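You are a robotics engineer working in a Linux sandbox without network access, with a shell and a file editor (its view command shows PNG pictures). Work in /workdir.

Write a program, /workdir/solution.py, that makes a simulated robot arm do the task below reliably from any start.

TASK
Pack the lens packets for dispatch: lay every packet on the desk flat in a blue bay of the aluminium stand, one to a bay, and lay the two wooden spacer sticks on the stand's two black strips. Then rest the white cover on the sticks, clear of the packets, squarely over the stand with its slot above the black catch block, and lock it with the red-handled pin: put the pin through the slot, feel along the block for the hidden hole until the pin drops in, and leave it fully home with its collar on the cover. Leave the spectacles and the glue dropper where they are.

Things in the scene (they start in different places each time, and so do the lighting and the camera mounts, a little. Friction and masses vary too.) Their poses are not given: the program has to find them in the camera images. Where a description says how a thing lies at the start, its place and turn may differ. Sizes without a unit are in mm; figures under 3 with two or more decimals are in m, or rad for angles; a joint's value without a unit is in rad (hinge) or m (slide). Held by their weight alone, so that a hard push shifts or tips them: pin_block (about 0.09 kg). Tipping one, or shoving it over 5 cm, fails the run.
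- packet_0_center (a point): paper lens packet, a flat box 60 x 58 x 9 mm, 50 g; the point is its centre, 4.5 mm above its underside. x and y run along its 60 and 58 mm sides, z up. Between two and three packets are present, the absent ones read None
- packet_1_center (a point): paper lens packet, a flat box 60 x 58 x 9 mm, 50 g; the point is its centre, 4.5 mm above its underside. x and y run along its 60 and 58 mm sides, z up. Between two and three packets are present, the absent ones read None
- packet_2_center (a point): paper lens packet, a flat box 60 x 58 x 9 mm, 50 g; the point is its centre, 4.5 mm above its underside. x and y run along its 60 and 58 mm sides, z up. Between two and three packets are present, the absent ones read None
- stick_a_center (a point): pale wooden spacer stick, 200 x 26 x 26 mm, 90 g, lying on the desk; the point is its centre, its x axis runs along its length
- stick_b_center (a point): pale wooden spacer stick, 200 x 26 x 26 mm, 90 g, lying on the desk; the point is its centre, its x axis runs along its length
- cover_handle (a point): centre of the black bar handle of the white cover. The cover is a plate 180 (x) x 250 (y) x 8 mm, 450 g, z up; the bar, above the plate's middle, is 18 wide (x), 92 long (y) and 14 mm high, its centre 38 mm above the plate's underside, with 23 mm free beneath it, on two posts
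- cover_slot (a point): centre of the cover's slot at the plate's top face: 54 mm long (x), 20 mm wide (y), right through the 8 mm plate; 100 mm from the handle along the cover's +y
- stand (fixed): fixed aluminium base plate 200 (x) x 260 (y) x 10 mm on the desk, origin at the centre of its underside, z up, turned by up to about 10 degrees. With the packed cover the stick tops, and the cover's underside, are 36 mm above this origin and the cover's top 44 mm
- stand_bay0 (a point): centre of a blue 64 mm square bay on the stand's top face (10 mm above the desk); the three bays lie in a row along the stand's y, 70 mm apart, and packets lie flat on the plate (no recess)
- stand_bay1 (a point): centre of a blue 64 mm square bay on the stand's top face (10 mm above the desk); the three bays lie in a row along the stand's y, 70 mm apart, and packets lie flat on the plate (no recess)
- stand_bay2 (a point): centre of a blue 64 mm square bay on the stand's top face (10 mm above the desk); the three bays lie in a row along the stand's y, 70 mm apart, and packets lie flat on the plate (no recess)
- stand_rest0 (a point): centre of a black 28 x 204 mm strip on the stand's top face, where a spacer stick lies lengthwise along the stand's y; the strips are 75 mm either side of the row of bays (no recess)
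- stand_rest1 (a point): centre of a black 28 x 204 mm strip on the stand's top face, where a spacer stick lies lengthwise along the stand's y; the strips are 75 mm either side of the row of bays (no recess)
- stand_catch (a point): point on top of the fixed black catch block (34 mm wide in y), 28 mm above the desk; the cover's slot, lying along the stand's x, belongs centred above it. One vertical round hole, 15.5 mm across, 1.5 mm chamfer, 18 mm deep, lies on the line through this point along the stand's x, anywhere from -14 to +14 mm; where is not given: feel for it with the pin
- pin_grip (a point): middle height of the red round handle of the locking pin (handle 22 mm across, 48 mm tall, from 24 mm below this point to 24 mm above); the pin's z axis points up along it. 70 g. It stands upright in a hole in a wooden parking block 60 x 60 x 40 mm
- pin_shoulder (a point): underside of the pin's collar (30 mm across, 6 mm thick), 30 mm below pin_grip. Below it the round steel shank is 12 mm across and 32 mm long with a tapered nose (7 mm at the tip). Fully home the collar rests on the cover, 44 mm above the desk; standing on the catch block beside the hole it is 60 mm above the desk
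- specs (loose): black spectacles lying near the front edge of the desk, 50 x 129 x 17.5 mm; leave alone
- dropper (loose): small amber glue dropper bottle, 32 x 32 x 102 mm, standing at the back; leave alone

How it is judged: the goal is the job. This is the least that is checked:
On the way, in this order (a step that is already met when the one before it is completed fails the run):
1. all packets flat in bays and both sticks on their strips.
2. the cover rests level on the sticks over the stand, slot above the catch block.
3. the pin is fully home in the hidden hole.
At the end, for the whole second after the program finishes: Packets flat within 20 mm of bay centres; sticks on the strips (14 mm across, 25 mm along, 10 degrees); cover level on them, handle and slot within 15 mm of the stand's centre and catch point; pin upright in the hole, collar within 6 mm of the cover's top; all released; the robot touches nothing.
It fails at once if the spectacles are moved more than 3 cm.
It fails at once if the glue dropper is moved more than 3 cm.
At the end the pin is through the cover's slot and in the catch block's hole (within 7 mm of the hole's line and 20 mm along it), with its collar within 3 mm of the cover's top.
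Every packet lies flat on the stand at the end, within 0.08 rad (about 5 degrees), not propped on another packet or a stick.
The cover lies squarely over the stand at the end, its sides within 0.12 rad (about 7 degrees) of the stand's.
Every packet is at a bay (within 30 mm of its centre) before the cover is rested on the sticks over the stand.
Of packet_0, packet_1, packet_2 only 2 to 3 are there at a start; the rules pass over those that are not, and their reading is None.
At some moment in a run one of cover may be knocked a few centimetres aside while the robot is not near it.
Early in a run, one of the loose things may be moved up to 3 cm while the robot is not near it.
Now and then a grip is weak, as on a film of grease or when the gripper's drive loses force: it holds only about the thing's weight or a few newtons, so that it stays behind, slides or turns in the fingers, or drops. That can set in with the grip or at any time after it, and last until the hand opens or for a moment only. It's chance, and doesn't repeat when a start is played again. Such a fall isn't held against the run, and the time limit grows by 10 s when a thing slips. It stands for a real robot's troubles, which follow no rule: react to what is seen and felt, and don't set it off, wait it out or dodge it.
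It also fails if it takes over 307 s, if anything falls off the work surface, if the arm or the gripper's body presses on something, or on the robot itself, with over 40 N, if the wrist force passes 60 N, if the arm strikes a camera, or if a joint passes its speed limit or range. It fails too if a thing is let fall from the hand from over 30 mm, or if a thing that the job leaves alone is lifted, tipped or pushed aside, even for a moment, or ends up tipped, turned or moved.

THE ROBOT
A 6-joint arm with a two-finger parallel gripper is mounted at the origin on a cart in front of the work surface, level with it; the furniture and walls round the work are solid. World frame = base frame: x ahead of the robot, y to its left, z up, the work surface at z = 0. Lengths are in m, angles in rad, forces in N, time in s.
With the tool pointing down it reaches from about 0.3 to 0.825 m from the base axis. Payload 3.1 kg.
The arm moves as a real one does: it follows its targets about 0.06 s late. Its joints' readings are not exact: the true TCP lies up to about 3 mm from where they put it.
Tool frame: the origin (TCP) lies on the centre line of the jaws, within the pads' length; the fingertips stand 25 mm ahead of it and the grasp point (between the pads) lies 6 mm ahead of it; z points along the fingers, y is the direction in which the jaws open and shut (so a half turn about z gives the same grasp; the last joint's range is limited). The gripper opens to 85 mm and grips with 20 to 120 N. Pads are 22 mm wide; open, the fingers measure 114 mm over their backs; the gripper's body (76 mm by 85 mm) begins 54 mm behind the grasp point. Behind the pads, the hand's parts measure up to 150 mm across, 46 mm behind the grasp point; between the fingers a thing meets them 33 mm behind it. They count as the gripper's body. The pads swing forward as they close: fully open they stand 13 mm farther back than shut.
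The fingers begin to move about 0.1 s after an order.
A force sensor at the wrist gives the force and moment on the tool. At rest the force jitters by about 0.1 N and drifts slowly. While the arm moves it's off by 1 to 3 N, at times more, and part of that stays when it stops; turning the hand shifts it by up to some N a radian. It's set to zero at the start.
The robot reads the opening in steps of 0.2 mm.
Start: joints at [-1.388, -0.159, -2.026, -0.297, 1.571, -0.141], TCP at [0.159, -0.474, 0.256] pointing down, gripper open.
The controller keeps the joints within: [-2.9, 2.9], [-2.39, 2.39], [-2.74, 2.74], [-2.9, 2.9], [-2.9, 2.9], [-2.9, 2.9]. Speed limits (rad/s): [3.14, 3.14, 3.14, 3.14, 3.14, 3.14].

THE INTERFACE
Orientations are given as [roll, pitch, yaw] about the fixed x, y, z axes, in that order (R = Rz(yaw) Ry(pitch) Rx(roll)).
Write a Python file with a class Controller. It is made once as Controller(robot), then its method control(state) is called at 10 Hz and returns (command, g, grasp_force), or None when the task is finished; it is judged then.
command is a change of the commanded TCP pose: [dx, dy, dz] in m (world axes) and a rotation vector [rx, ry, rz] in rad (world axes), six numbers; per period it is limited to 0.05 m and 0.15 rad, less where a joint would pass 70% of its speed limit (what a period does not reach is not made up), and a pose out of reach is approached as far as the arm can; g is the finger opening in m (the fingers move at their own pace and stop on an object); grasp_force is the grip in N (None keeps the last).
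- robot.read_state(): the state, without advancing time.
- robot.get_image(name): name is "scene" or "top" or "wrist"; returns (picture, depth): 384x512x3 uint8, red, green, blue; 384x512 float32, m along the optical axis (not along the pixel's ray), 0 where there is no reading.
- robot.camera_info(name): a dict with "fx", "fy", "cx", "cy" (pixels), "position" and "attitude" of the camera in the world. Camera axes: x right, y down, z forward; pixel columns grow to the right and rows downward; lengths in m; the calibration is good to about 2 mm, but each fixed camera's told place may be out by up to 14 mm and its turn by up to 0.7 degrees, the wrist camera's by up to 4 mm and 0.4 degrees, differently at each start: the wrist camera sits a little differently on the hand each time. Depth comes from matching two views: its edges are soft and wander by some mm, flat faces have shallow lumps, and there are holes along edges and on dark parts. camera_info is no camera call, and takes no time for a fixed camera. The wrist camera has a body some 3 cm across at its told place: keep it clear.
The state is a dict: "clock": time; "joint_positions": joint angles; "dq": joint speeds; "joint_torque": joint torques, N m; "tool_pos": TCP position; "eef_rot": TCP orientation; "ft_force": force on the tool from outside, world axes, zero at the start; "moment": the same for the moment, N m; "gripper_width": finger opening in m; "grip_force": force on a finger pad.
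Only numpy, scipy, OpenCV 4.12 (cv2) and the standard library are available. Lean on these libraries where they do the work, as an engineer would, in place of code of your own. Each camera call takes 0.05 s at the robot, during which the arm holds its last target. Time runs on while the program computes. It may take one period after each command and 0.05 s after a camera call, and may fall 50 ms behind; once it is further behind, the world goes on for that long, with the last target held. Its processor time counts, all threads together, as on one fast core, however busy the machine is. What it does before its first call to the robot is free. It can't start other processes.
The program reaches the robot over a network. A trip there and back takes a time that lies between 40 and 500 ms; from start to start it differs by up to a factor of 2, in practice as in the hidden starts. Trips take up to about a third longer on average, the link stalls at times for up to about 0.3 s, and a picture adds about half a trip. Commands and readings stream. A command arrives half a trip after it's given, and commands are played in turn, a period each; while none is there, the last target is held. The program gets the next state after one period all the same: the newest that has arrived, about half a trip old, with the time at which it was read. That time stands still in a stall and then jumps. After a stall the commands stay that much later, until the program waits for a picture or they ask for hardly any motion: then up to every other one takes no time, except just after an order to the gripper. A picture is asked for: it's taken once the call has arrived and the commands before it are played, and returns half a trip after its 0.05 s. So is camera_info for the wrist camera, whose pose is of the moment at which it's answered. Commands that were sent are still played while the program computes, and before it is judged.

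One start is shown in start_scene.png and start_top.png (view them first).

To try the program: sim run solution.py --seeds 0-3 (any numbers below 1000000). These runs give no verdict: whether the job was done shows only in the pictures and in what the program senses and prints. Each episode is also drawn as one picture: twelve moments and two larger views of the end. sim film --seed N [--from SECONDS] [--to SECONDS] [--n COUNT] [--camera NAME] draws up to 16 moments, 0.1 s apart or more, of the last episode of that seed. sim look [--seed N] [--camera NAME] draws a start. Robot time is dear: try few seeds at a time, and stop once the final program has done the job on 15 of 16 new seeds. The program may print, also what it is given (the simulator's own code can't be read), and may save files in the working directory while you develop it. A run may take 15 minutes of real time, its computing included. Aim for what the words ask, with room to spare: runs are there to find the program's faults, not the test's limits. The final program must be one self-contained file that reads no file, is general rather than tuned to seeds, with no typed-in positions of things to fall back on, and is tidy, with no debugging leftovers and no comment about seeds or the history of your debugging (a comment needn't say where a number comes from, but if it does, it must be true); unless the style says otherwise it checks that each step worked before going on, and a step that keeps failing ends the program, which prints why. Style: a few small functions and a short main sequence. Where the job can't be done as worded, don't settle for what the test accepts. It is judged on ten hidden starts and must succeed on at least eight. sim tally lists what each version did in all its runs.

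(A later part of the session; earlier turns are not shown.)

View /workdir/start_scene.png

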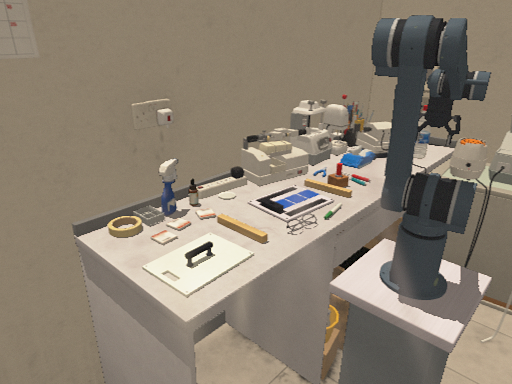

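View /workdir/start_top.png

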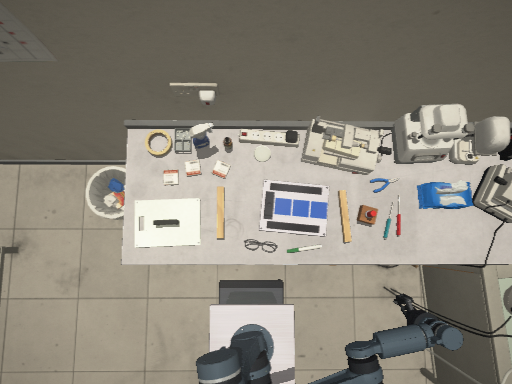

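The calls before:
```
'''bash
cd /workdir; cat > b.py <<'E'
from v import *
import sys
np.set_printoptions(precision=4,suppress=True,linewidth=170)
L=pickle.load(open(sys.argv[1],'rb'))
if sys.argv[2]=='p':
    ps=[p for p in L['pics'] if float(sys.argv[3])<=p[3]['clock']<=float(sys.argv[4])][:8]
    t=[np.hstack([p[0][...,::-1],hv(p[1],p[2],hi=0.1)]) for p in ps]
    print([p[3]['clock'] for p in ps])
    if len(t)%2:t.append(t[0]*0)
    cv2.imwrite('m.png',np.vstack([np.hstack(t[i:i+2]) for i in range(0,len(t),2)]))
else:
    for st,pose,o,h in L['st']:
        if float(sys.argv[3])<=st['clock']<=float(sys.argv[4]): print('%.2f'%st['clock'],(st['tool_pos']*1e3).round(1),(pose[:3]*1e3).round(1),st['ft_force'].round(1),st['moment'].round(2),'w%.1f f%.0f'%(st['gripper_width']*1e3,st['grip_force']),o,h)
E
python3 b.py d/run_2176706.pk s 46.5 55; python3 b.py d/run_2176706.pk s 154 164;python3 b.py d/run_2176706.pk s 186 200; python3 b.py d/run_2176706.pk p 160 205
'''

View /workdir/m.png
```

```text
46.58 [659.7 230.1 299.8] [659.7 230.3 300. ] [-1.   2.5  0. ] [0.03 0.   0.04] w85.0 f0 0.072 False
47.06 [659.8 230.3 300.1] [659.6 230.2 300. ] [-0.8  2.5  0.2] [0.03 0.   0.04] w85.0 f0 0.072 False
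47.15 [659.8 230.3 300.1] [659.6 230.1 300. ] [-0.7  2.3  0.2] [0.01 0.   0.03] w84.5 f0 0.072 False
47.24 [659.7 230.4 300. ] [659.5 229.9 300. ] [-0.8  2.5  0. ] [0.03 0.01 0.04] w73.1 f0 0.072 False
47.35 [659.8 230.4 300.1] [659.3 229.7 300. ] [-1.1  2.2  0.6] [0.02 0.   0.04] w72.1 f0 0.072 False
47.45 [659.8 230.4 300.1] [659.1 229.4 300. ] [-0.9  2.4  0.6] [ 0.02 -0.    0.04] w72.1 f0 0.072 False
47.56 [659.8 230.4 300. ] [658.9 229.1 300. ] [0.2 2.5 0.1] [0.04 0.   0.04] w72.1 f0 0.072 False
47.65 [659.8 230.4 300.1] [658.7 228.7 300. ] [-0.5  2.4  0.5] [0.04 0.   0.02] w72.1 f0 0.072 False
47.76 [659.8 230.4 300.1] [658.5 228.3 300. ] [-0.5  2.8  0.7] [ 0.04 -0.    0.02] w72.1 f0 0.072 False
47.85 [659.8 230.4 300. ] [658.2 227.9 300. ] [-0.3  2.5  0.6] [0.04 0.   0.02] w72.1 f0 0.072 False
47.95 [659.8 230.4 300.1] [657.9 227.4 300. ] [ 0.1  2.5 -0.1] [0.04 0.   0.04] w72.1 f0 0.072 False
48.04 [659.8 230.4 300.1] [657.6 226.9 300. ] [0.3 2.3 0.6] [ 0.05 -0.01  0.04] w72.1 f0 0.072 False
48.15 [659.5 230.3 299.6] [657.3 226.4 300. ] [0.3 2.1 0.6] [ 0.01 -0.02  0.01] w72.1 f0 0.072 False
48.26 [659.  230.2 298.3] [657.  225.9 300. ] [-0.   2.   0.7] [ 0.03 -0.01  0.04] w72.1 f0 0.072 False
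48.34 [658.5 230.1 298. ] [656.6 225.3 300. ] [ 0.3  1.4 -0. ] [ 0.03 -0.01  0.03] w72.1 f0 0.072 False
48.45 [657.9 229.9 297.9] [656.3 224.7 300. ] [-0.   1.8  0.5] [0.03 0.   0.02] w72.1 f0 0.072 False
48.55 [657.4 229.5 297.8] [655.9 224.2 300. ] [ 0.5  1.3 -0.1] [ 0.03 -0.    0.01] w72.1 f0 0.072 False
48.66 [656.9 228.7 297.7] [655.6 223.6 300. ] [ 0.3  1.6 -0.2] [ 0.02 -0.    0.03] w72.1 f0 0.072 False
48.76 [656.5 228.1 297.6] [655.2 223.  300. ] [ 1.5  1.6 -0.1] [ 0.   -0.02  0.02] w72.1 f0 0.072 False
48.86 [656.  227.5 297.5] [654.9 222.4 300. ] [1.  1.2 0.3] [ 0.02 -0.01  0.02] w72.1 f0 0.072 False
48.96 [655.8 227.  297.6] [654.5 221.9 300. ] [0.5 0.7 0.2] [ 0.03 -0.02  0.01] w72.1 f0 0.072 False
49.06 [655.4 226.4 297.6] [654.2 221.3 300. ] [0.8 0.4 0.8] [ 0.02 -0.02  0.02] w72.1 f0 0.072 False
49.16 [655.1 225.9 297.6] [653.9 220.8 300. ] [0.9 0.  0.2] [ 0.01 -0.02  0.02] w72.1 f0 0.072 False
49.25 [654.8 225.4 297.6] [653.6 220.3 300. ] [0.7 0.2 0.3] [ 0.01 -0.01  0.  ] w72.1 f0 0.072 False
49.35 [654.5 224.9 297.7] [653.3 219.8 300. ] [ 0.2  0.5 -0. ] [0.03 0.   0.  ] w72.1 f0 0.072 False
49.46 [654.1 224.3 297.7] [653.  219.4 300. ] [ 0.1  0.  -0. ] [ 0.01 -0.01  0.02] w72.1 f0 0.072 False
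49.55 [653.9 223.9 297.7] [652.8 219.  300. ] [-0.   0.4  0.4] [ 0.01  0.   -0.02] w72.1 f0 0.072 False
49.66 [653.6 223.4 297.7] [652.5 218.7 300. ] [-0.7 -0.5 -0.1] [-0.  0.  0.] w72.1 f0 0.072 False
49.75 [653.3 223.  297.7] [652.4 218.3 300. ] [-0.1 -0.8  0.4] [0.   0.02 0.  ] w72.1 f0 0.072 False
49.86 [653.1 222.6 297.7] [652.2 218.1 300. ] [-0.3 -0.1  0.6] [ 0.01  0.   -0.02] w72.1 f0 0.072 False
49.95 [652.9 222.3 297.7] [652.  217.8 300. ] [-0.6 -0.1  0.4] [ 0.    0.01 -0.01] w72.1 f0 0.072 False
50.04 [652.7 222.  297.7] [651.9 217.7 300. ] [-0.7 -0.   0.3] [ 0.01  0.   -0.01] w72.1 f0 0.072 False
50.15 [652.6 221.7 297.7] [651.9 217.5 300. ] [-0.2 -0.1  0.2] [ 0.    0.01 -0.  ] w72.1 f0 0.072 False
50.25 [652.4 221.5 297.7] [651.8 217.4 300. ] [-0.2  0.2  0.3] [ 0.01  0.   -0.02] w72.1 f0 0.072 False
50.36 [652.3 221.4 297.7] [651.8 217.4 300. ] [-0.8 -0.4  0.4] [ 0.01 -0.   -0.01] w72.1 f0 0.072 False
50.45 [652.2 221.  297.8] [651.8 217.4 294.5] [-0.9 -0.   0.3] [ 0.03  0.   -0.01] w72.1 f0 0.072 False
50.56 [652.1 219.8 298.5] [651.8 217.4 278.6] [-0.7 -0.2  0.6] [ 0.01  0.01 -0.02] w72.1 f0 0.072 False
50.66 [652.3 219.  297.5] [651.8 217.4 253.5] [-0.8 -0.2  1.2] [ 0.01 -0.   -0.01] w72.1 f0 0.072 False
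50.76 [652.1 218.3 288.9] [651.8 217.4 221.3] [-0.6 -0.7  0.4] [ 0.01 -0.   -0.01] w72.1 f0 0.072 False
50.84 [652.5 218.3 276.1] [651.8 217.4 184.5] [-0.7 -0.4  2.5] [0.03 0.01 0.  ] w72.1 f0 0.072 False
50.96 [652.6 218.2 242.7] [651.8 217.4 146.2] [0.3 0.3 1.8] [ 0.01 -0.   -0.01] w72.1 f0 0.072 False
51.05 [652.9 218.3 210.8] [651.8 217.4 109.4] [-1.2 -0.1  0.5] [ 0.02 -0.   -0.04] w72.1 f0 0.072 False
51.15 [653.  218.3 172.6] [651.8 217.4  77.2] [-2.1  0.3  0.4] [-0.   -0.01 -0.  ] w72.1 f0 0.072 False
51.26 [653.  218.3 131.3] [651.8 217.4  52.1] [-0.7  0.9 -1.5] [0.01 0.   0.  ] w72.1 f0 0.072 False
51.36 [652.9 218.2  96.3] [651.8 217.4  36.1] [ 0.4 -0.5 -0. ] [ 0.02  0.01 -0.01] w72.1 f0 0.072 False
51.45 [652.6 218.2  69.5] [651.8 217.4  30.7] [-1.6 -0.4 -0.6] [ 0.01  0.03 -0.  ] w72.1 f0 0.072 False
51.54 [652.4 218.1  49.5] [651.8 217.4  30.7] [-0.5 -1.  -0.9] [-0.    0.05 -0.02] w72.1 f0 0.072 False
51.64 [652.3 218.   37.2] [651.8 217.4  30.7] [-1.2 -0.6 -0.9] [-0.01  0.04  0.  ] w72.1 f0 0.072 False
51.76 [652.6 218.1  33.6] [651.8 217.4  30.7] [-0.9  0.  -0.1] [0.01 0.01 0.01] w72.1 f0 0.072 False
51.86 [652.7 218.2  33.5] [651.8 217.4  30.7] [-0.7 -0.3  0.6] [ 0.01  0.01 -0.  ] w72.1 f0 0.072 False
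51.94 [652.6 217.9  32.7] [651.8 217.4  30.7] [-0.8 -0.1 -0. ] [ 0.02  0.01 -0.01] w72.1 f0 0.072 False
52.06 [652.4 217.6  31.9] [651.8 217.4  30.7] [-1.  -0.2 -0.1] [ 0.01  0.01 -0.01] w72.1 f0 0.072 False
52.16 [652.4 217.5  31.5] [651.8 217.4  30.7] [-0.7 -0.1  0.2] [ 0.01  0.01 -0.  ] w72.1 f0 0.072 False
52.25 [651.9 217.3  30.9] [651.8 217.4  30.1] [-1.  -0.2  0.3] [ 0.02  0.01 -0.01] w72.1 f0 0.072 False
52.36 [651.8 217.3  30.8] [651.8 217.4  29.6] [-0.6 -0.4  0.3] [-0.    0.   -0.01] w72.1 f0 0.072 False
52.45 [651.8 217.3  30.5] [651.8 217.4  29.3] [-0.8 -0.2  0.3] [ 0.01  0.02 -0.  ] w72.1 f0 0.072 False
52.55 [651.8 217.3  29.9] [651.8 217.4  28.7] [-0.6 -0.3  0.4] [ 0.    0.01 -0.01] w72.1 f0 0.072 False
52.66 [651.9 217.2  29.3] [651.8 217.4  28.1] [-0.7 -0.4  0.4] [-0.    0.01 -0.01] w72.1 f0 0.072 False
52.74 [651.9 217.2  29.1] [651.8 217.4  27.9] [-1.  -0.1  0.4] [ 0.01  0.01 -0.  ] w72.1 f0 0.072 False
52.86 [651.9 217.2  28.4] [651.8 217.4  27.3] [-0.9 -0.2  0.3] [ 0.01  0.   -0.02] w72.1 f0 0.072 False
52.96 [651.9 217.2  28. ] [651.8 217.4  26.8] [-0.8 -0.3  0.3] [0.   0.01 0.01] w72.1 f0 0.072 False
53.06 [651.9 217.2  27.6] [651.8 217.4  26.4] [-1.  -0.1  0.4] [ 0.    0.02 -0.01] w72.1 f0 0.072 False
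53.16 [651.9 217.2  27. ] [651.8 217.4  25.8] [-0.9  0.   0.5] [ 0.01  0.01 -0.02] w72.1 f0 0.072 False
53.26 [651.9 217.2  26.6] [651.8 217.4  25.4] [-0.8 -0.   0.2] [ 0.02  0.01 -0.03] w72.1 f0 0.072 False
53.36 [651.9 217.2  26.2] [651.8 217.4  25. ] [-0.9 -0.3  0.3] [ 0.01  0.02 -0.02] w72.1 f0 0.072 False
53.45 [651.9 217.2  25.6] [651.8 217.4  24.4] [-1.  -0.2  0.4] [-0.    0.01 -0.01] w72.1 f0 0.072 False
53.55 [651.9 217.2  25.2] [651.8 217.4  24. ] [-1.   0.1  0.2] [-0.    0.03 -0.01] w72.1 f0 0.072 False
53.66 [651.9 217.2  24.7] [651.8 217.4  23.5] [-1.  -0.1  0.2] [ 0.01  0.02 -0.01] w72.1 f0 0.072 False
53.76 [651.9 217.2  24.2] [651.8 217.4  23. ] [-1.3 -0.1  0.2] [ 0.01  0.01 -0.02] w72.1 f0 0.072 False
53.78 [651.9 217.2  24.1] [651.8 217.4  22.9] [-1.  -0.2  0.3] [-0.    0.02 -0.02] w72.1 f0 0.072 False
53.95 [651.8 217.2  23.4] [651.8 217.4  22.7] [-0.9 -0.3  0.4] [ 0.01  0.   -0.  ] w72.1 f0 0.072 False
54.05 [651.9 217.2  23.2] [651.8 217.4  22.7] [-1.1 -0.2  0.4] [0.01 0.02 0.  ] w72.1 f0 0.072 False
54.16 [651.9 217.2  22.9] [651.8 217.4  22.7] [-1.  -0.4  0.2] [ 0.    0.02 -0.  ] w72.1 f0 0.0 False
54.26 [651.9 217.2  22.7] [651.8 217.4  22.7] [-0.9 -0.2  0.1] [0.01 0.01 0.  ] w72.1 f0 0.0 False
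54.36 [651.9 217.2  22.7] [651.8 217.4  22.7] [-0.7 -0.3  0.1] [ 0.    0.01 -0.  ] w68.5 f0 0.0 False
54.46 [652.6 217.3  23.7] [651.8 217.4  22.7] [0.2 0.3 1.3] [ 0.06 -0.08 -0.03] w58.9 f33 0.0 False
54.55 [652.2 217.2  23.1] [651.8 217.4  22.7] [-0.9 -0.5  2.7] [ 0.01 -0.   -0.02] w58.9 f34 0.0 False
54.66 [652.2 217.2  23.1] [651.8 217.4  27.9] [-1.  -0.3  1.6] [-0.02  0.09 -0.01] w58.9 f34 0.0 True
54.76 [652.2 217.2  23.1] [651.8 217.4  41.4] [-1.  -0.4  1.4] [-0.03  0.1   0.02] w58.9 f34 0.0 True
54.85 [652.  217.1  23.1] [651.8 217.4  58.1] [-0.   0.1  0.2] [ 0.05 -0.06 -0.01] w58.9 f34 0.0 True
54.95 [650.1 216.7  28.8] [651.8 217.4  71.6] [-0.8 -0.4 -2.2] [0.02 0.01 0.  ] w58.9 f33 0.0 True
154.02 [ 534.8 -104.4  104.3] [ 534.8 -104.5  103.1] [ 0.   0.2 -4.5] [ 0.02 -0.01 -0.  ] w16.0 f89 0.0 True
154.11 [ 534.7 -104.4  103.7] [ 534.8 -104.5  102.5] [-0.1  0.3 -4.7] [ 0.02  0.   -0.01] w16.0 f89 0.0 True
154.21 [ 534.8 -104.4  103.5] [ 534.8 -104.5  102.3] [-0.2  0.3 -4.7] [ 0.02 -0.   -0.01] w16.0 f89 0.0 True
154.31 [ 534.8 -104.4  103. ] [ 534.8 -104.5  101.8] [-0.3  0.2 -4.7] [-0.01  0.   -0.  ] w16.0 f89 0.0 True
154.42 [ 534.7 -104.4  102.3] [ 534.8 -104.5  101.2] [-0.2  0.1 -4.7] [0.01 0.01 0.  ] w16.0 f89 0.0 True
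154.50 [ 534.7 -104.4  102.2] [ 534.8 -104.5  101. ] [ 0.   0.  -4.5] [ 0.02 -0.   -0.  ] w16.0 f89 0.0 True
154.61 [ 534.7 -104.4  101.7] [ 534.8 -104.5  100.5] [ 0.   0.2 -4.5] [ 0.02  0.01 -0.01] w16.0 f89 0.0 True
154.72 [ 534.7 -104.4  101. ] [ 534.8 -104.5   99.9] [-0.5  0.  -4.6] [ 0.01 -0.    0.  ] w16.0 f89 0.0 True
154.80 [ 534.7 -104.4  100.9] [ 534.8 -104.5   99.7] [-0.1  0.1 -4.7] [ 0.03 -0.    0.  ] w16.0 f89 0.0 True
154.92 [ 534.7 -104.4  100.3] [ 534.8 -104.5   99.1] [-0.1  0.  -4.5] [ 0.01  0.01 -0.  ] w16.0 f89 0.0 True
155.02 [ 534.7 -104.4   99.7] [ 534.8 -104.5   98.5] [ 0.1 -0.1 -4.6] [0.02 0.   0.02] w16.0 f89 0.0 True
155.12 [ 534.8 -104.4   99.6] [ 534.8 -104.5   98.4] [ 0.1 -0.2 -4.5] [-0. -0.  0.] w16.0 f89 0.0 True
155.22 [ 534.7 -104.4   99. ] [ 534.8 -104.5   97.8] [-0.  -0.1 -4.6] [ 0.03  0.01 -0.02] w16.0 f89 0.0 True
155.31 [ 534.7 -104.4   98.4] [ 534.8 -104.5   97.2] [ 0.1 -0.1 -4.9] [ 0.03  0.01 -0.01] w16.0 f89 0.0 True
155.41 [ 534.8 -104.4   98.3] [ 534.8 -104.5   97.1] [-0.1  0.1 -4.4] [ 0.02 -0.   -0.  ] w16.0 f89 0.0 True
155.50 [ 534.7 -104.4   97.7] [ 534.8 -104.5   96.5] [ 0.1  0.3 -4.6] [ 0.02 -0.    0.01] w16.0 f89 0.0 True
155.62 [ 534.7 -104.4   97.1] [ 534.8 -104.5   95.9] [-0.3  0.2 -4.8] [ 0.02  0.01 -0.01] w16.0 f89 0.0 True
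155.69 [ 534.7 -104.4   97. ] [ 534.8 -104.5   95.8] [ 0.  -0.1 -4.6] [ 0.02 -0.    0.  ] w16.0 f89 0.0 True
155.80 [ 534.8 -104.4   96.5] [ 534.8 -104.5   95.3] [-0.3  0.1 -4.7] [ 0.02  0.01 -0.01] w16.0 f89 0.0 True
155.91 [ 534.7 -104.4   95.8] [ 534.8 -104.5   94.7] [-0.5  0.2 -4.8] [ 0.03  0.01 -0.  ] w16.0 f89 0.0 True
156.02 [ 534.8 -104.4   95.7] [ 534.8 -104.5   94.5] [-0.2  0.2 -4.3] [ 0.02  0.01 -0.01] w16.0 f89 0.0 True
156.12 [ 534.7 -104.4   95.1] [ 534.8 -104.5   93.9] [-0.3  0.5 -4.4] [ 0.02 -0.    0.  ] w16.0 f89 0.0 True
156.22 [ 534.7 -104.4   94.5] [ 534.8 -104.5   93.3] [-0.3  0.1 -4.8] [ 0.02  0.01 -0.01] w16.0 f89 0.0 True
156.32 [ 534.8 -104.4   94.4] [ 534.8 -104.5   93.2] [-0.2  0.2 -4.2] [ 0.02 -0.01 -0.01] w16.0 f89 0.0 True
156.41 [ 534.7 -104.4   93.8] [ 534.8 -104.5   92.6] [-0.2  0.  -4.7] [0.02 0.01 0.  ] w16.0 f89 0.0 True
156.52 [ 534.7 -104.4   93.2] [ 534.8 -104.5   92. ] [-0.2 -0.  -4.7] [0.02 0.01 0.01] w16.0 f89 0.0 True
156.62 [ 534.8 -104.4   93.1] [ 534.8 -104.5   91.9] [ 0.1  0.2 -4.6] [ 0.02 -0.01 -0.01] w16.0 f89 0.0 True
156.72 [ 534.7 -104.4   92.5] [ 534.8 -104.5   91.3] [ 0.1  0.1 -4.7] [ 0.03  0.01 -0.01] w16.0 f89 0.0 True
156.81 [ 534.7 -104.4   91.9] [ 534.8 -104.5   90.7] [-0.4 -0.1 -4.4] [ 0.02  0.01 -0.02] w16.0 f89 0.0 True
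156.92 [ 534.8 -104.4   91.7] [ 534.8 -104.5   90.5] [-0.1  0.3 -4.4] [ 0.03 -0.01 -0.01] w16.0 f89 0.0 True
157.02 [ 534.7 -104.4   91.1] [ 534.8 -104.5   89.9] [-0.3  0.2 -4.8] [ 0.02  0.01 -0.  ] w16.0 f89 0.0 True
157.12 [ 534.7 -104.4   90.5] [ 534.8 -104.5   89.3] [-0.1  0.1 -4.7] [ 0.02  0.02 -0.  ] w16.0 f89 0.0 True
157.21 [ 534.8 -104.4   90.4] [ 534.8 -104.5   89.2] [ 0.1 -0.1 -4.3] [ 0.01 -0.01  0.01] w16.0 f89 0.0 True
157.31 [ 534.7 -104.4   89.8] [ 534.8 -104.5   88.6] [-0.1 -0.  -4.6] [ 0.02 -0.   -0.02] w16.0 f89 0.0 True
157.42 [ 534.7 -104.4   89.2] [ 534.8 -104.5   88. ] [-0.1  0.  -4.8] [ 0.02  0.01 -0.01] w16.0 f89 0.0 True
157.51 [ 534.8 -104.4   89.2] [ 534.8 -104.5   88. ] [-0.   0.1 -4.4] [ 0.02 -0.   -0.02] w16.0 f89 0.0 True
157.61 [ 534.7 -104.4   88.5] [ 534.8 -104.5   87.4] [-0.   0.2 -4.5] [ 0.01  0.01 -0.01] w16.0 f89 0.0 True
157.71 [ 534.7 -104.4   87.9] [ 534.8 -104.5   86.8] [-0.1  0.1 -4.9] [ 0.01 -0.    0.01] w16.0 f89 0.0 True
157.81 [ 534.8 -104.4   87.9] [ 534.8 -104.5   86.7] [ 0.   0.2 -4.7] [ 0.02 -0.01  0.  ] w16.0 f89 0.0 True
157.91 [ 534.8 -104.4   87.3] [ 534.8 -104.5   86.4] [-0.2  0.2 -4.5] [ 0.07 -0.01 -0.01] w16.0 f89 0.0 True
158.01 [ 535.  -104.4   87. ] [ 534.8 -104.5   86.4] [-0.5 -0.2 -3.8] [ 0.04 -0.05 -0.01] w16.0 f89 0.0 True
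158.11 [ 535.1 -104.3   87. ] [ 534.8 -104.5   86.4] [-0.9 -0.  -2.5] [0.06 0.02 0.  ] w16.0 f89 0.0 True
158.22 [ 535.2 -104.4   87. ] [ 534.8 -104.5   86.4] [-0.9  0.3 -1.7] [ 0.1   0.11 -0.01] w16.0 f89 0.0 True
158.32 [ 535.2 -104.4   87. ] [ 534.8 -104.5   86.4] [-0.9  0.2 -1. ] [ 0.1   0.12 -0.01] w16.0 f89 0.0 True
158.35 [ 535.2 -104.4   87. ] [ 534.8 -104.5   86.4] [-1.   0.2 -0.9] [0.11 0.15 0.01] w16.0 f89 0.0 True
158.35 [ 535.2 -104.4   87. ] [ 534.8 -104.5   86.4] [-1.   0.2 -0.9] [0.11 0.15 0.01] w16.0 f89 0.0 True
158.61 [ 535.2 -104.4   86.9] [ 534.8 -104.5   86.4] [-1.4  0.4  1.1] [ 0.14  0.22 -0.01] w16.0 f89 0.0 True
158.72 [ 535.2 -104.4   86.9] [ 534.8 -104.5   86.4] [-1.7  0.4  1.8] [ 0.15  0.26 -0.  ] w16.0 f90 0.0 True
158.81 [ 535.2 -104.4   86.9] [ 534.8 -104.5   86.4] [-1.8  0.3  2.6] [ 0.16  0.27 -0.01] w16.0 f90 0.0 True
158.92 [ 535.2 -104.4   86.9] [ 534.8 -104.5   86.4] [-2.1  0.5  3.2] [ 0.18  0.33 -0.02] w16.0 f90 0.0 True
159.01 [ 535.2 -104.4   86.9] [ 534.8 -104.5   86.4] [-2.1  0.5  3.8] [ 0.18  0.35 -0.01] w16.0 f90 0.0 True
159.08 [ 535.2 -104.4   86.9] [ 534.8 -104.5   86.4] [-2.4  0.5  4.3] [0.19 0.37 0.  ] w16.0 f90 0.0 True
159.08 [ 535.2 -104.4   86.9] [ 534.8 -104.5   86.4] [-2.4  0.5  4.3] [0.19 0.37 0.  ] w16.0 f90 0.0 True
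159.30 [ 535.2 -104.4   86.9] [ 534.8 -104.5   86.4] [-2.3  0.9  5.1] [ 0.26  0.36 -0.02] w16.0 f90 0.0 True
159.41 [ 535.2 -104.4   86.9] [ 534.8 -104.5   86.4] [-2.5  0.8  5.2] [ 0.27  0.35 -0.  ] w16.0 f90 0.0 True
159.52 [ 535.2 -104.4   86.9] [ 534.8 -104.5   86.4] [-2.5  0.9  5.1] [ 0.27  0.36 -0.  ] w16.0 f90 0.0 True
159.62 [ 535.2 -104.4   86.9] [ 534.8 -104.5   86.4] [-2.6  0.9  5.2] [0.26 0.38 0.01] w16.0 f90 0.0 True
159.71 [ 535.2 -104.4   86.9] [ 534.8 -104.5   86.4] [-2.3  0.8  5.2] [ 0.27  0.36 -0.02] w16.0 f90 0.0 True
159.81 [ 535.2 -104.4   86.9] [ 534.8 -104.5   86.4] [-2.4  0.9  5.1] [ 0.25  0.37 -0.02] w16.0 f90 0.0 True
159.91 [ 535.2 -104.4   86.9] [ 534.8 -104.5   86.4] [-2.4  0.9  5.2] [ 0.26  0.36 -0.01] w16.0 f90 0.0 True
160.01 [ 535.2 -104.4   86.9] [ 534.8 -104.5   86.4] [-2.4  0.9  5.1] [0.24 0.36 0.  ] w16.0 f90 0.0 True
160.11 [ 535.2 -104.4   86.9] [ 534.8 -104.5   86.4] [-2.5  0.9  5. ] [ 0.26  0.36 -0.01] w16.0 f90 0.0 True
< truncated lines 144-176 >
....2] [ 534.8 -104.5  300. ] [0.5 0.3 1.6] [ 0.   -0.   -0.01] w40.1 f0 0.04 False
163.52 [ 533.4 -103.7  291.3] [ 534.8 -104.5  300. ] [0.3 0.5 1.8] [ 0.   -0.01  0.01] w40.1 f0 0.04 False
163.62 [ 533.6 -103.7  295.9] [ 534.8 -104.5  300. ] [-0.7 -0.   1.1] [-0.    0.01  0.  ] w40.1 f0 0.04 False
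163.72 [ 533.7 -103.8  296.5] [ 534.8 -104.5  300. ] [-0.5 -0.1 -0. ] [-0.01  0.01 -0.02] w40.1 f0 0.04 False
163.81 [ 534.1 -103.9  297.4] [ 534.8 -104.5  300. ] [-0.2 -0.1  0.1] [-0.01 -0.02 -0.  ] w40.1 f0 0.04 False
163.91 [ 534.4 -104.   298.5] [ 534.8 -104.5  300. ] [-0.1 -0.1  0.5] [-0.01 -0.01  0.01] w40.1 f0 0.04 False
163.99 [ 534.5 -104.   299.1] [ 534.8 -104.5  300. ] [-0.1  0.2  0.2] [ 0.01  0.   -0.02] w40.1 f0 0.04 False
186.08 [521.3  -5.3 114.9] [521.4  -5.4 113.7] [ 0.6  2.1 -0.6] [0.01 0.01 0.04] w20.6 f59 0.0 True
186.18 [521.3  -5.4 114.5] [521.4  -5.4 113.3] [ 0.8  2.  -0.3] [ 0.02 -0.02  0.02] w20.6 f59 0.0 True
186.28 [521.3  -5.4 113.9] [521.4  -5.4 112.7] [ 0.5  2.  -0.1] [ 0.02 -0.    0.04] w20.6 f59 0.0 True
186.39 [521.3  -5.4 113.3] [521.4  -5.4 112.1] [ 0.5  1.6 -0.2] [ 0.02 -0.    0.04] w20.6 f59 0.0 True
186.48 [521.3  -5.4 112.9] [521.4  -5.4 111.7] [ 0.7  1.8 -0.4] [ 0.02 -0.    0.03] w20.6 f59 0.0 True
186.59 [521.3  -5.4 112.2] [521.4  -5.4 111.1] [ 0.6  2.1 -0.3] [0.02 0.01 0.04] w20.6 f59 0.0 True
186.68 [521.3  -5.4 111.8] [521.4  -5.4 110.6] [ 0.4  2.1 -0.3] [ 0.01 -0.01  0.03] w20.6 f59 0.0 True
186.79 [521.3  -5.4 111.3] [521.4  -5.4 110.1] [ 0.2  1.8 -0.2] [0.   0.01 0.03] w20.6 f59 0.0 True
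186.88 [521.3  -5.4 110.7] [521.4  -5.4 109.5] [ 0.2  1.9 -0.3] [0.02 0.01 0.02] w20.6 f59 0.0 True
186.99 [521.3  -5.4 110.2] [521.4  -5.4 109. ] [ 0.4  1.9 -0.3] [0.02 0.01 0.03] w20.6 f59 0.0 True
187.08 [521.3  -5.4 109.7] [521.4  -5.4 108.5] [ 0.4  2.  -0.4] [0.03 0.02 0.02] w20.6 f59 0.0 True
187.18 [521.3  -5.4 109.2] [521.4  -5.4 108. ] [ 0.5  2.1 -0.4] [0.03 0.   0.04] w20.6 f59 0.0 True
187.27 [521.3  -5.4 108.7] [521.4  -5.4 107.5] [ 0.3  2.4 -0.1] [0.02 0.   0.03] w20.6 f59 0.0 True
187.39 [521.3  -5.4 108.1] [521.4  -5.4 106.9] [ 0.5  2.1 -0.4] [ 0.03 -0.    0.03] w20.6 f59 0.0 True
187.49 [521.3  -5.4 107.5] [521.4  -5.4 106.7] [ 0.6  2.2 -0.3] [ 0.02 -0.01  0.05] w20.6 f59 0.0 True
187.58 [521.3  -5.4 107.1] [521.4  -5.4 106.7] [ 0.6  2.2 -0.3] [ 0.02 -0.01  0.04] w20.6 f59 0.0 True
187.68 [521.2  -5.3 106.6] [521.4  -5.4 105.7] [ 0.5  2.3 -0.2] [ 0.02 -0.01  0.04] w20.6 f59 0.0 True
187.79 [521.3  -5.3 106.6] [521.4  -5.4 105.7] [ 0.4  2.2 -0.2] [ 0.02 -0.01  0.03] w20.6 f59 0.0 True
187.88 [521.6  -5.4 106.5] [521.4  -5.4 105.7] [0.5 2.  0.2] [ 0.03 -0.02  0.04] w20.6 f59 0.0 True
187.98 [521.1  -5.3 105.4] [521.4  -5.4 105.1] [ 0.4  2.1 -0.6] [ 0.03 -0.01  0.02] w20.6 f59 0.0 True
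188.08 [521.1  -5.3 105.4] [521.4  -5.4 104.5] [ 0.6  2.2 -0.4] [ 0.02 -0.01  0.04] w20.6 f59 0.0 True
188.17 [521.3  -5.3 105.5] [521.4  -5.4 104.3] [ 0.5  2.  -0.5] [0.02 0.01 0.03] w20.6 f59 0.0 True
188.28 [521.5  -5.4 105. ] [521.4  -5.4 103.8] [ 1.   2.2 -0.1] [ 0.02 -0.03  0.04] w20.6 f59 0.0 True
188.38 [521.2  -5.3 104.1] [521.4  -5.4 103.2] [ 0.6  1.9 -0.5] [ 0.02 -0.    0.03] w20.6 f59 0.0 True
188.47 [521.3  -5.4 104. ] [521.4  -5.4 102.8] [ 0.5  2.  -0.5] [ 0.02 -0.    0.04] w20.6 f59 0.0 True
188.58 [521.6  -5.4 103.7] [521.4  -5.4 102.5] [-0.   1.9  2. ] [0.07 0.15 0.02] w20.6 f59 0.0 True
188.69 [521.9  -5.4 103.6] [521.4  -5.4 103.9] [-0.5  2.1  4.5] [0.05 0.29 0.03] w20.6 f59 0.0 True
188.78 [522.   -5.4 103.6] [521.4  -5.4 103.9] [-0.9  2.1  6.1] [0.09 0.38 0.04] w20.6 f59 0.0 True
188.88 [522.   -5.4 103.6] [521.4  -5.4 103.9] [-1.3  2.3  6.4] [0.09 0.43 0.03] w20.6 f59 0.0 True
188.99 [522.   -5.4 103.6] [521.4  -5.4 103.9] [-1.2  2.2  6.5] [0.09 0.43 0.05] w20.6 f59 0.0 True
189.09 [522.   -5.4 103.6] [521.4  -5.4 105.7] [-1.2  2.2  6.5] [0.1  0.44 0.04] w20.6 f59 0.0 True
189.18 [522.   -5.4 103.6] [524.4  -5.  105.7] [-1.4  2.2  6.3] [0.12 0.44 0.02] w20.6 f59 0.0 True
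189.28 [522.   -5.4 103.6] [527.4  -4.6 105.7] [-0.1  2.2  6.6] [0.03 0.22 0.03] w20.6 f60 0.0 True
189.39 [521.9  -5.5 103.6] [527.4  -4.6 105.7] [0.4 1.8 4.6] [0.01 0.03 0.04] w20.6 f59 0.0 True
189.49 [524.   -5.7 103.7] [527.4  -4.6 105.7] [-0.8  2.1  4.6] [0.08 0.32 0.04] w20.6 f59 0.0 True
189.58 [525.4  -5.9 103.8] [527.4  -4.6 105.7] [-0.3  2.   2.8] [0.01 0.19 0.02] w20.6 f59 0.0 True
189.69 [525.6  -5.8 103.8] [527.4  -4.6 105.7] [ 0.6  2.  -0.2] [-0.02  0.01  0.03] w20.6 f59 0.0 True
189.79 [526.   -5.3 104.2] [527.4  -4.6 105.7] [ 0.5  2.1 -0.8] [0.02 0.   0.02] w20.6 f59 0.0 True
189.89 [526.5  -5.  104.7] [527.4  -4.6 105.7] [ 0.6  2.  -0.3] [ 0.01 -0.02  0.04] w20.6 f59 0.0 True
189.98 [526.8  -4.8 105. ] [527.4  -4.6 105.1] [ 0.7  2.1 -0.6] [ 0.03 -0.01  0.03] w20.6 f59 0.0 True
189.98 [526.8  -4.8 105. ] [527.4  -4.6 104.5] [ 0.7  2.1 -0.6] [ 0.03 -0.01  0.03] w20.6 f59 0.0 True
190.19 [527.   -4.6 105.2] [527.4  -4.6 104. ] [ 0.8  1.8 -0.4] [ 0.02 -0.    0.04] w20.6 f59 0.0 True
190.28 [527.   -4.6 104.9] [527.4  -4.6 103.7] [ 0.9  1.8 -0.1] [0.02 0.   0.04] w20.6 f59 0.0 True
190.39 [526.8  -4.6 104. ] [527.4  -4.6 103.1] [ 0.6  2.2 -0.8] [ 0.01 -0.02  0.03] w20.6 f59 0.0 True
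190.49 [527.   -4.6 103.8] [527.4  -4.6 102.6] [0.6 2.1 0.3] [0.01 0.04 0.03] w20.6 f59 0.0 True
190.59 [527.3  -4.6 103.8] [527.4  -4.6 102.6] [0.3 2.  0.5] [0.03 0.06 0.03] w20.6 f59 0.0 True
190.68 [527.8  -4.7 103.8] [527.4  -4.6 102.6] [-0.3  2.3  2.1] [0.05 0.17 0.04] w20.6 f59 0.0 True
190.79 [528.2  -4.8 103.8] [527.4  -4.6 104.1] [-0.9  2.4  3.6] [0.07 0.25 0.05] w20.6 f59 0.0 True
190.89 [528.3  -4.8 103.8] [527.4  -4.6 104.1] [-1.   2.6  3.8] [0.08 0.32 0.03] w20.6 f59 0.0 True
190.98 [528.3  -4.8 103.8] [527.4  -4.6 104.1] [-0.7  2.5  4.1] [0.07 0.3  0.03] w20.6 f59 0.0 True
191.07 [528.3  -4.8 103.8] [527.4  -4.6 104.1] [-0.7  2.6  4. ] [0.06 0.3  0.04] w20.6 f59 0.0 True
191.18 [528.3  -4.8 103.8] [527.4  -4.6 105.7] [-0.7  2.2  3.8] [0.03 0.29 0.03] w20.6 f59 0.0 True
191.29 [528.2  -4.8 103.7] [530.4  -4.2 105.7] [0.1 2.1 5.6] [-0.01  0.07  0.04] w20.6 f59 0.0 True
191.39 [528.2  -4.8 103.7] [533.3  -3.8 105.7] [0.5 1.9 6.3] [-0.03 -0.01  0.04] w20.6 f59 0.0 True
191.49 [527.3  -4.6 103.8] [533.3  -3.8 105.7] [0.8 1.8 3.9] [-0.05 -0.22  0.05] w20.6 f59 0.0 True
191.58 [528.   -4.4 103.9] [533.3  -3.8 105.7] [-0.1  2.  -0.7] [0.03 0.04 0.05] w20.6 f59 0.0 True
191.68 [531.5  -3.8 105.2] [533.3  -3.8 105.7] [ 1.3  2.1 -0.9] [ 0.03 -0.06  0.04] w20.6 f59 0.0 True
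191.78 [532.5  -3.8 105.7] [533.3  -3.8 105.7] [ 0.4  2.1 -0.9] [0.02 0.01 0.01] w20.6 f59 0.0 True
191.89 [532.7  -3.8 105.7] [533.3  -3.8 105.1] [ 0.4  2.1 -0.7] [0.03 0.01 0.03] w20.6 f59 0.0 True
191.99 [532.9  -3.8 105.7] [533.3  -3.8 104.5] [ 0.5  1.8 -0.7] [0.03 0.01 0.04] w20.6 f59 0.0 True
192.08 [533.   -3.8 105.6] [533.3  -3.8 104.4] [ 0.4  1.9 -0.5] [ 0.03 -0.01  0.03] w20.6 f59 0.0 True
192.19 [532.8  -3.6 104.7] [533.3  -3.8 103.8] [ 0.3  1.8 -0.6] [0.02 0.   0.03] w20.6 f59 0.0 True
192.29 [532.6  -3.6 103.9] [533.3  -3.8 103.2] [ 0.4  1.8 -0.4] [ 0.02 -0.03  0.03] w20.6 f59 0.0 True
192.38 [532.7  -3.6 103.8] [533.3  -3.8 102.6] [0.1 1.8 0.1] [0.03 0.02 0.03] w20.6 f59 0.0 True
192.49 [533.3  -3.7 103.8] [533.3  -3.8 102.6] [-0.1  1.8  1.4] [0.03 0.09 0.04] w20.6 f59 0.0 True
192.57 [533.6  -3.7 103.8] [533.3  -3.8 102.6] [-0.5  1.9  2. ] [0.06 0.15 0.03] w20.6 f59 0.0 True
192.69 [534.2  -3.8 103.8] [533.3  -3.8 104.1] [-1.   2.3  4.1] [0.07 0.3  0.03] w20.6 f59 0.0 True
192.78 [534.2  -3.8 103.8] [533.3  -3.8 104.1] [-1.   2.2  4.4] [0.07 0.3  0.03] w20.6 f59 0.0 True
192.88 [534.3  -3.8 103.7] [533.3  -3.8 104.1] [-1.2  2.2  4.8] [0.07 0.35 0.05] w20.6 f59 0.0 True
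192.99 [534.3  -3.8 103.7] [533.3  -3.8 104.1] [-1.1  2.2  4.8] [0.07 0.35 0.05] w20.6 f59 0.0 True
193.09 [534.3  -3.8 103.7] [533.3  -3.8 105.7] [-1.2  2.2  4.7] [0.07 0.35 0.03] w20.6 f59 0.0 True
193.19 [534.2  -3.8 103.7] [528.9  -4.4 105.7] [-0.3  2.   6.1] [0.03 0.17 0.04] w20.6 f59 0.0 True
193.29 [534.2  -3.8 103.7] [520.   -5.6 105.7] [0.1 2.  6.8] [0.03 0.13 0.03] w20.6 f59 0.0 True
193.39 [533.2  -3.7 103.8] [515.5  -6.2 105.7] [1.  1.9 0.3] [ 0.01 -0.09  0.02] w20.6 f59 0.0 True
193.48 [529.9  -3.3 104.4] [515.5  -6.2 105.7] [ 2.5  2.6 -0.7] [ 0.03 -0.13  0.01] w20.6 f59 0.0 True
193.58 [520.3  -3.2 103.8] [515.5  -6.2 105.7] [-0.6  2.   0. ] [0.04 0.05 0.04] w20.6 f59 0.0 True
193.68 [515.3  -4.2 104.4] [515.5  -6.2 105.7] [-0.8  1.4 -0.7] [-0.    0.09  0.01] w20.6 f59 0.0 True
193.79 [515.1  -4.9 105.2] [515.5  -6.2 105.7] [ 0.5  1.9 -0.4] [ 0.02 -0.02  0.03] w20.6 f59 0.0 True
193.89 [515.2  -5.4 105.3] [515.5  -6.2 105.1] [ 0.4  2.2 -0.5] [ 0.02 -0.01  0.03] w20.6 f59 0.0 True
193.99 [515.3  -5.8 105.5] [515.5  -6.2 104.5] [ 0.6  2.2 -0.4] [0.03 0.01 0.05] w20.6 f59 0.0 True
194.07 [515.4  -5.9 105.6] [515.5  -6.2 104.4] [ 0.7  2.2 -0.6] [ 0.01 -0.    0.05] w20.6 f59 0.0 True
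194.19 [515.5  -6.1 105.7] [515.5  -6.2 104.4] [ 0.9  2.4 -0.5] [ 0.03 -0.01  0.05] w20.6 f59 0.0 True
194.28 [515.6  -6.1 105.8] [515.5  -6.2 104.4] [ 0.6  2.3 -0.6] [ 0.03 -0.01  0.04] w20.6 f59 0.0 True
194.38 [515.7  -6.1 105.9] [515.5  -6.2 104.4] [ 0.6  2.5 -0.6] [ 0.04 -0.    0.04] w20.6 f59 0.0 True
194.49 [515.7  -6.1 105.9] [515.5  -6.2 104.4] [ 0.6  2.3 -0.4] [ 0.02 -0.01  0.06] w20.6 f59 0.0 True
194.59 [515.8  -6.1 105.9] [515.5  -6.2 104.4] [ 0.6  2.3 -0.5] [0.01 0.   0.03] w20.6 f59 0.0 True
194.68 [515.6  -6.1 105.4] [515.5  -6.2 104.2] [ 0.1  2.1 -0.4] [ 0.01 -0.01  0.04] w20.6 f59 0.0 True
194.78 [515.5  -6.1 104.9] [515.5  -6.2 103.7] [ 0.3  1.8 -0.5] [0.   0.01 0.04] w20.6 f59 0.0 True
194.88 [515.4  -6.1 104.6] [515.5  -6.2 103.4] [ 0.3  1.8 -0.4] [ 0.03 -0.02  0.04] w20.6 f59 0.0 True
194.98 [515.3  -6.1 104.2] [515.5  -6.2 103. ] [ 0.5  1.9 -0.2] [ 0.01 -0.01  0.04] w20.6 f59 0.0 True
195.09 [515.6  -6.1 103.9] [515.5  -6.2 102.7] [ 0.6  1.9 -0.3] [ 0.02 -0.01  0.04] w20.6 f59 0.0 True
195.19 [515.4  -6.1 103.4] [515.5  -6.2 102.2] [ 0.5  1.7 -0.2] [ 0.02 -0.    0.02] w20.6 f59 0.0 True
195.29 [515.3  -6.1 102.8] [515.5  -6.2 101.6] [ 0.5  1.8 -0.3] [ 0.03 -0.01  0.02] w20.6 f59 0.0 True
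195.38 [515.3  -6.1 102.6] [515.5  -6.2 101.4] [ 0.7  1.9 -0.5] [ 0.02 -0.    0.01] w20.6 f59 0.0 True
195.49 [515.3  -6.1 102. ] [515.5  -6.2 100.8] [ 0.7  2.1 -0.4] [0.03 0.01 0.03] w20.6 f59 0.0 True
195.58 [515.3  -6.1 101.5] [515.5  -6.2 100.7] [ 0.9  2.  -0.5] [ 0.02 -0.02  0.03] w20.6 f59 0.0 True
195.69 [515.4  -6.1 101.2] [515.5  -6.2 100.7] [ 0.6  2.  -0.4] [ 0.02 -0.01  0.02] w20.6 f59 0.0 True
195.78 [515.4  -6.1 100.8] [515.5  -6.2 100.1] [ 0.7  2.  -0.3] [ 0.02 -0.01  0.02] w20.6 f59 0.0 True
195.89 [515.3  -6.1 100.6] [515.5  -6.2  99.5] [ 0.5  1.6 -0.4] [ 0.03 -0.01  0.02] w20.6 f59 0.0 True
195.99 [515.4  -6.1 100.6] [515.5  -6.2  99.4] [ 0.6  1.7 -0.4] [ 0.02 -0.01  0.02] w20.6 f59 0.0 True
196.08 [515.6  -6.1 100.3] [515.5  -6.2  99.1] [ 0.7  1.8 -0.6] [0.02 0.   0.03] w20.6 f59 0.0 True
196.18 [515.4  -6.1  99.5] [515.5  -6.2  98.5] [ 1.1  1.9 -0.8] [ 0.02 -0.    0.02] w20.6 f59 0.0 True
196.29 [515.3  -6.1  99.1] [515.5  -6.2  97.9] [ 0.6  2.1 -0.6] [ 0.02 -0.01  0.04] w20.6 f59 0.0 True
196.38 [515.4  -6.1  99. ] [515.5  -6.2  97.8] [ 0.5  2.2 -0.8] [0.01 0.02 0.04] w20.6 f59 0.0 True
196.49 [515.6  -6.1  98.6] [515.5  -6.2  97.4] [ 0.7  2.3 -0.4] [ 0.03 -0.01  0.03] w20.6 f59 0.0 True
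196.58 [515.2  -6.1  97.7] [515.5  -6.2  96.8] [ 0.3  2.2 -0.5] [0.03 0.01 0.03] w20.6 f59 0.0 True
196.69 [515.3  -6.1  97.6] [515.5  -6.2  96.4] [ 0.4  2.  -0.1] [ 0.03 -0.01  0.05] w20.6 f59 0.0 True
196.78 [515.4  -6.1  97.3] [515.5  -6.2  96.1] [ 0.3  2.2 -0.4] [0.02 0.01 0.03] w20.6 f59 0.0 True
196.89 [515.6  -6.1  96.9] [515.5  -6.2  95.7] [ 0.9  2.2 -0.1] [ 0.04 -0.04  0.05] w20.6 f59 0.0 True
196.99 [515.2  -6.1  96.1] [515.5  -6.2  95.1] [ 0.9  2.2 -0.6] [ 0.02 -0.01  0.05] w20.6 f59 0.0 True
197.09 [515.3  -6.1  95.9] [515.5  -6.2  94.7] [ 0.8  2.  -0.6] [ 0.02 -0.01  0.04] w20.6 f59 0.0 True
197.19 [515.3  -6.1  95.5] [515.5  -6.2  94.3] [ 0.9  2.  -0.4] [0.01 0.   0.03] w20.6 f59 0.0 True
197.29 [515.3  -6.1  94.9] [515.5  -6.2  93.7] [ 0.7  2.1 -0.3] [ 0.01 -0.02  0.03] w20.6 f59 0.0 True
197.39 [515.3  -6.1  94.6] [515.5  -6.2  93.4] [ 0.9  1.8 -0.6] [ 0.02 -0.01  0.04] w20.6 f59 0.0 True
197.48 [515.4  -6.1  94.2] [515.5  -6.2  93. ] [ 0.8  1.9 -0.4] [ 0.01 -0.01  0.05] w20.6 f59 0.0 True
197.59 [515.4  -6.1  93.6] [515.5  -6.2  92.4] [ 0.8  2.1 -0.3] [ 0.02 -0.    0.04] w20.6 f59 0.0 True
197.69 [515.4  -6.1  93.2] [515.5  -6.2  92. ] [ 1.   2.1 -0.4] [ 0.01 -0.01  0.04] w20.6 f59 0.0 True
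197.79 [515.4  -6.1  92.9] [515.5  -6.2  91.7] [ 1.   2.2 -0.2] [ 0.01 -0.    0.04] w20.6 f59 0.0 True
197.88 [515.4  -6.1  92.4] [515.5  -6.2  91.2] [ 1.   2.1 -0.3] [ 0.02 -0.02  0.04] w20.6 f59 0.0 True
197.99 [515.4  -6.1  91.9] [515.5  -6.2  90.7] [ 0.9  2.  -0.5] [ 0.02 -0.01  0.03] w20.6 f59 0.0 True
198.08 [515.4  -6.2  91.6] [515.5  -6.2  90.4] [ 0.8  2.  -0.5] [0.01 0.02 0.03] w20.6 f59 0.0 True
198.18 [515.4  -6.2  91.2] [515.5  -6.2  90. ] [ 0.9  2.1 -0.4] [ 0.02 -0.    0.03] w20.6 f59 0.0 True
198.29 [515.3  -6.2  90.6] [515.5  -6.2  89.4] [ 0.9  2.  -0.3] [ 0.02 -0.01  0.04] w20.6 f59 0.0 True
198.38 [515.3  -6.2  90.3] [515.5  -6.2  89.1] [ 0.7  2.  -0.3] [ 0.03 -0.01  0.03] w20.6 f59 0.0 True
198.49 [515.4  -6.2  89.9] [515.5  -6.2  88.7] [ 0.7  2.1 -0.5] [ 0.02 -0.    0.03] w20.6 f59 0.0 True
198.57 [515.4  -6.2  89.4] [515.5  -6.2  88.2] [ 0.6  1.8 -0.6] [ 0.01 -0.01  0.04] w20.6 f59 0.0 True
198.69 [515.3  -6.2  89. ] [515.5  -6.2  87.8] [ 0.9  1.9 -0.4] [ 0.02 -0.01  0.03] w20.6 f59 0.0 True
198.79 [515.4  -6.2  88.5] [515.5  -6.2  87.3] [ 0.8  1.9 -0.5] [ 0.03 -0.01  0.04] w20.6 f59 0.0 True
198.89 [515.3  -6.2  88. ] [515.5  -6.2  86.8] [ 0.9  1.9 -0.4] [ 0.01 -0.    0.03] w20.6 f59 0.0 True
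198.99 [515.5  -6.2  87.8] [515.5  -6.2  86.6] [0.8 1.9 0.3] [0.02 0.01 0.04] w20.6 f59 0.0 True
199.09 [515.8  -6.3  87.7] [515.5  -6.2  86.5] [0.3 1.9 2.3] [0.07 0.08 0.04] w20.6 f59 0.0 True
199.19 [516.1  -6.3  87.7] [515.5  -6.2  86.5] [0.1 2.3 4.3] [0.09 0.14 0.03] w20.6 f59 0.0 True
199.28 [516.3  -6.3  87.7] [515.5  -6.2  88. ] [-0.3  2.1  6.1] [0.11 0.24 0.05] w20.6 f59 0.0 True
199.38 [516.3  -6.3  87.7] [515.5  -6.2  88. ] [-0.4  2.1  6.3] [0.11 0.25 0.03] w20.6 f59 0.0 True
199.47 [516.3  -6.3  87.7] [515.5  -6.2  88. ] [-0.3  2.1  6.1] [0.1  0.25 0.03] w20.6 f59 0.0 True
199.57 [516.3  -6.3  87.7] [515.5  -6.2  88. ] [-0.3  2.2  6.2] [0.1  0.25 0.05] w20.6 f59 0.0 True
199.64 [516.3  -6.3  87.7] [515.5  -6.2  88. ] [-0.   2.2  6. ] [0.08 0.23 0.03] w20.6 f59 0.04 False
199.79 [516.3  -6.3  87.7] [515.5  -6.2  88. ] [-0.4  2.2  6.2] [0.1  0.24 0.04] w20.6 f59 0.04 False
199.89 [516.3  -6.3  87.7] [515.5  -6.2  88. ] [-0.2  2.3  6.2] [0.09 0.23 0.03] w20.6 f59 0.04 False
199.99 [515.7  -6.3  86.9] [515.5  -6.2  88. ] [ 0.3  2.2 -0.7] [ 0.02 -0.    0.03] w26.5 f0 0.04 False
[166.9167, 169.9, 181.1583, 203.3917]
```

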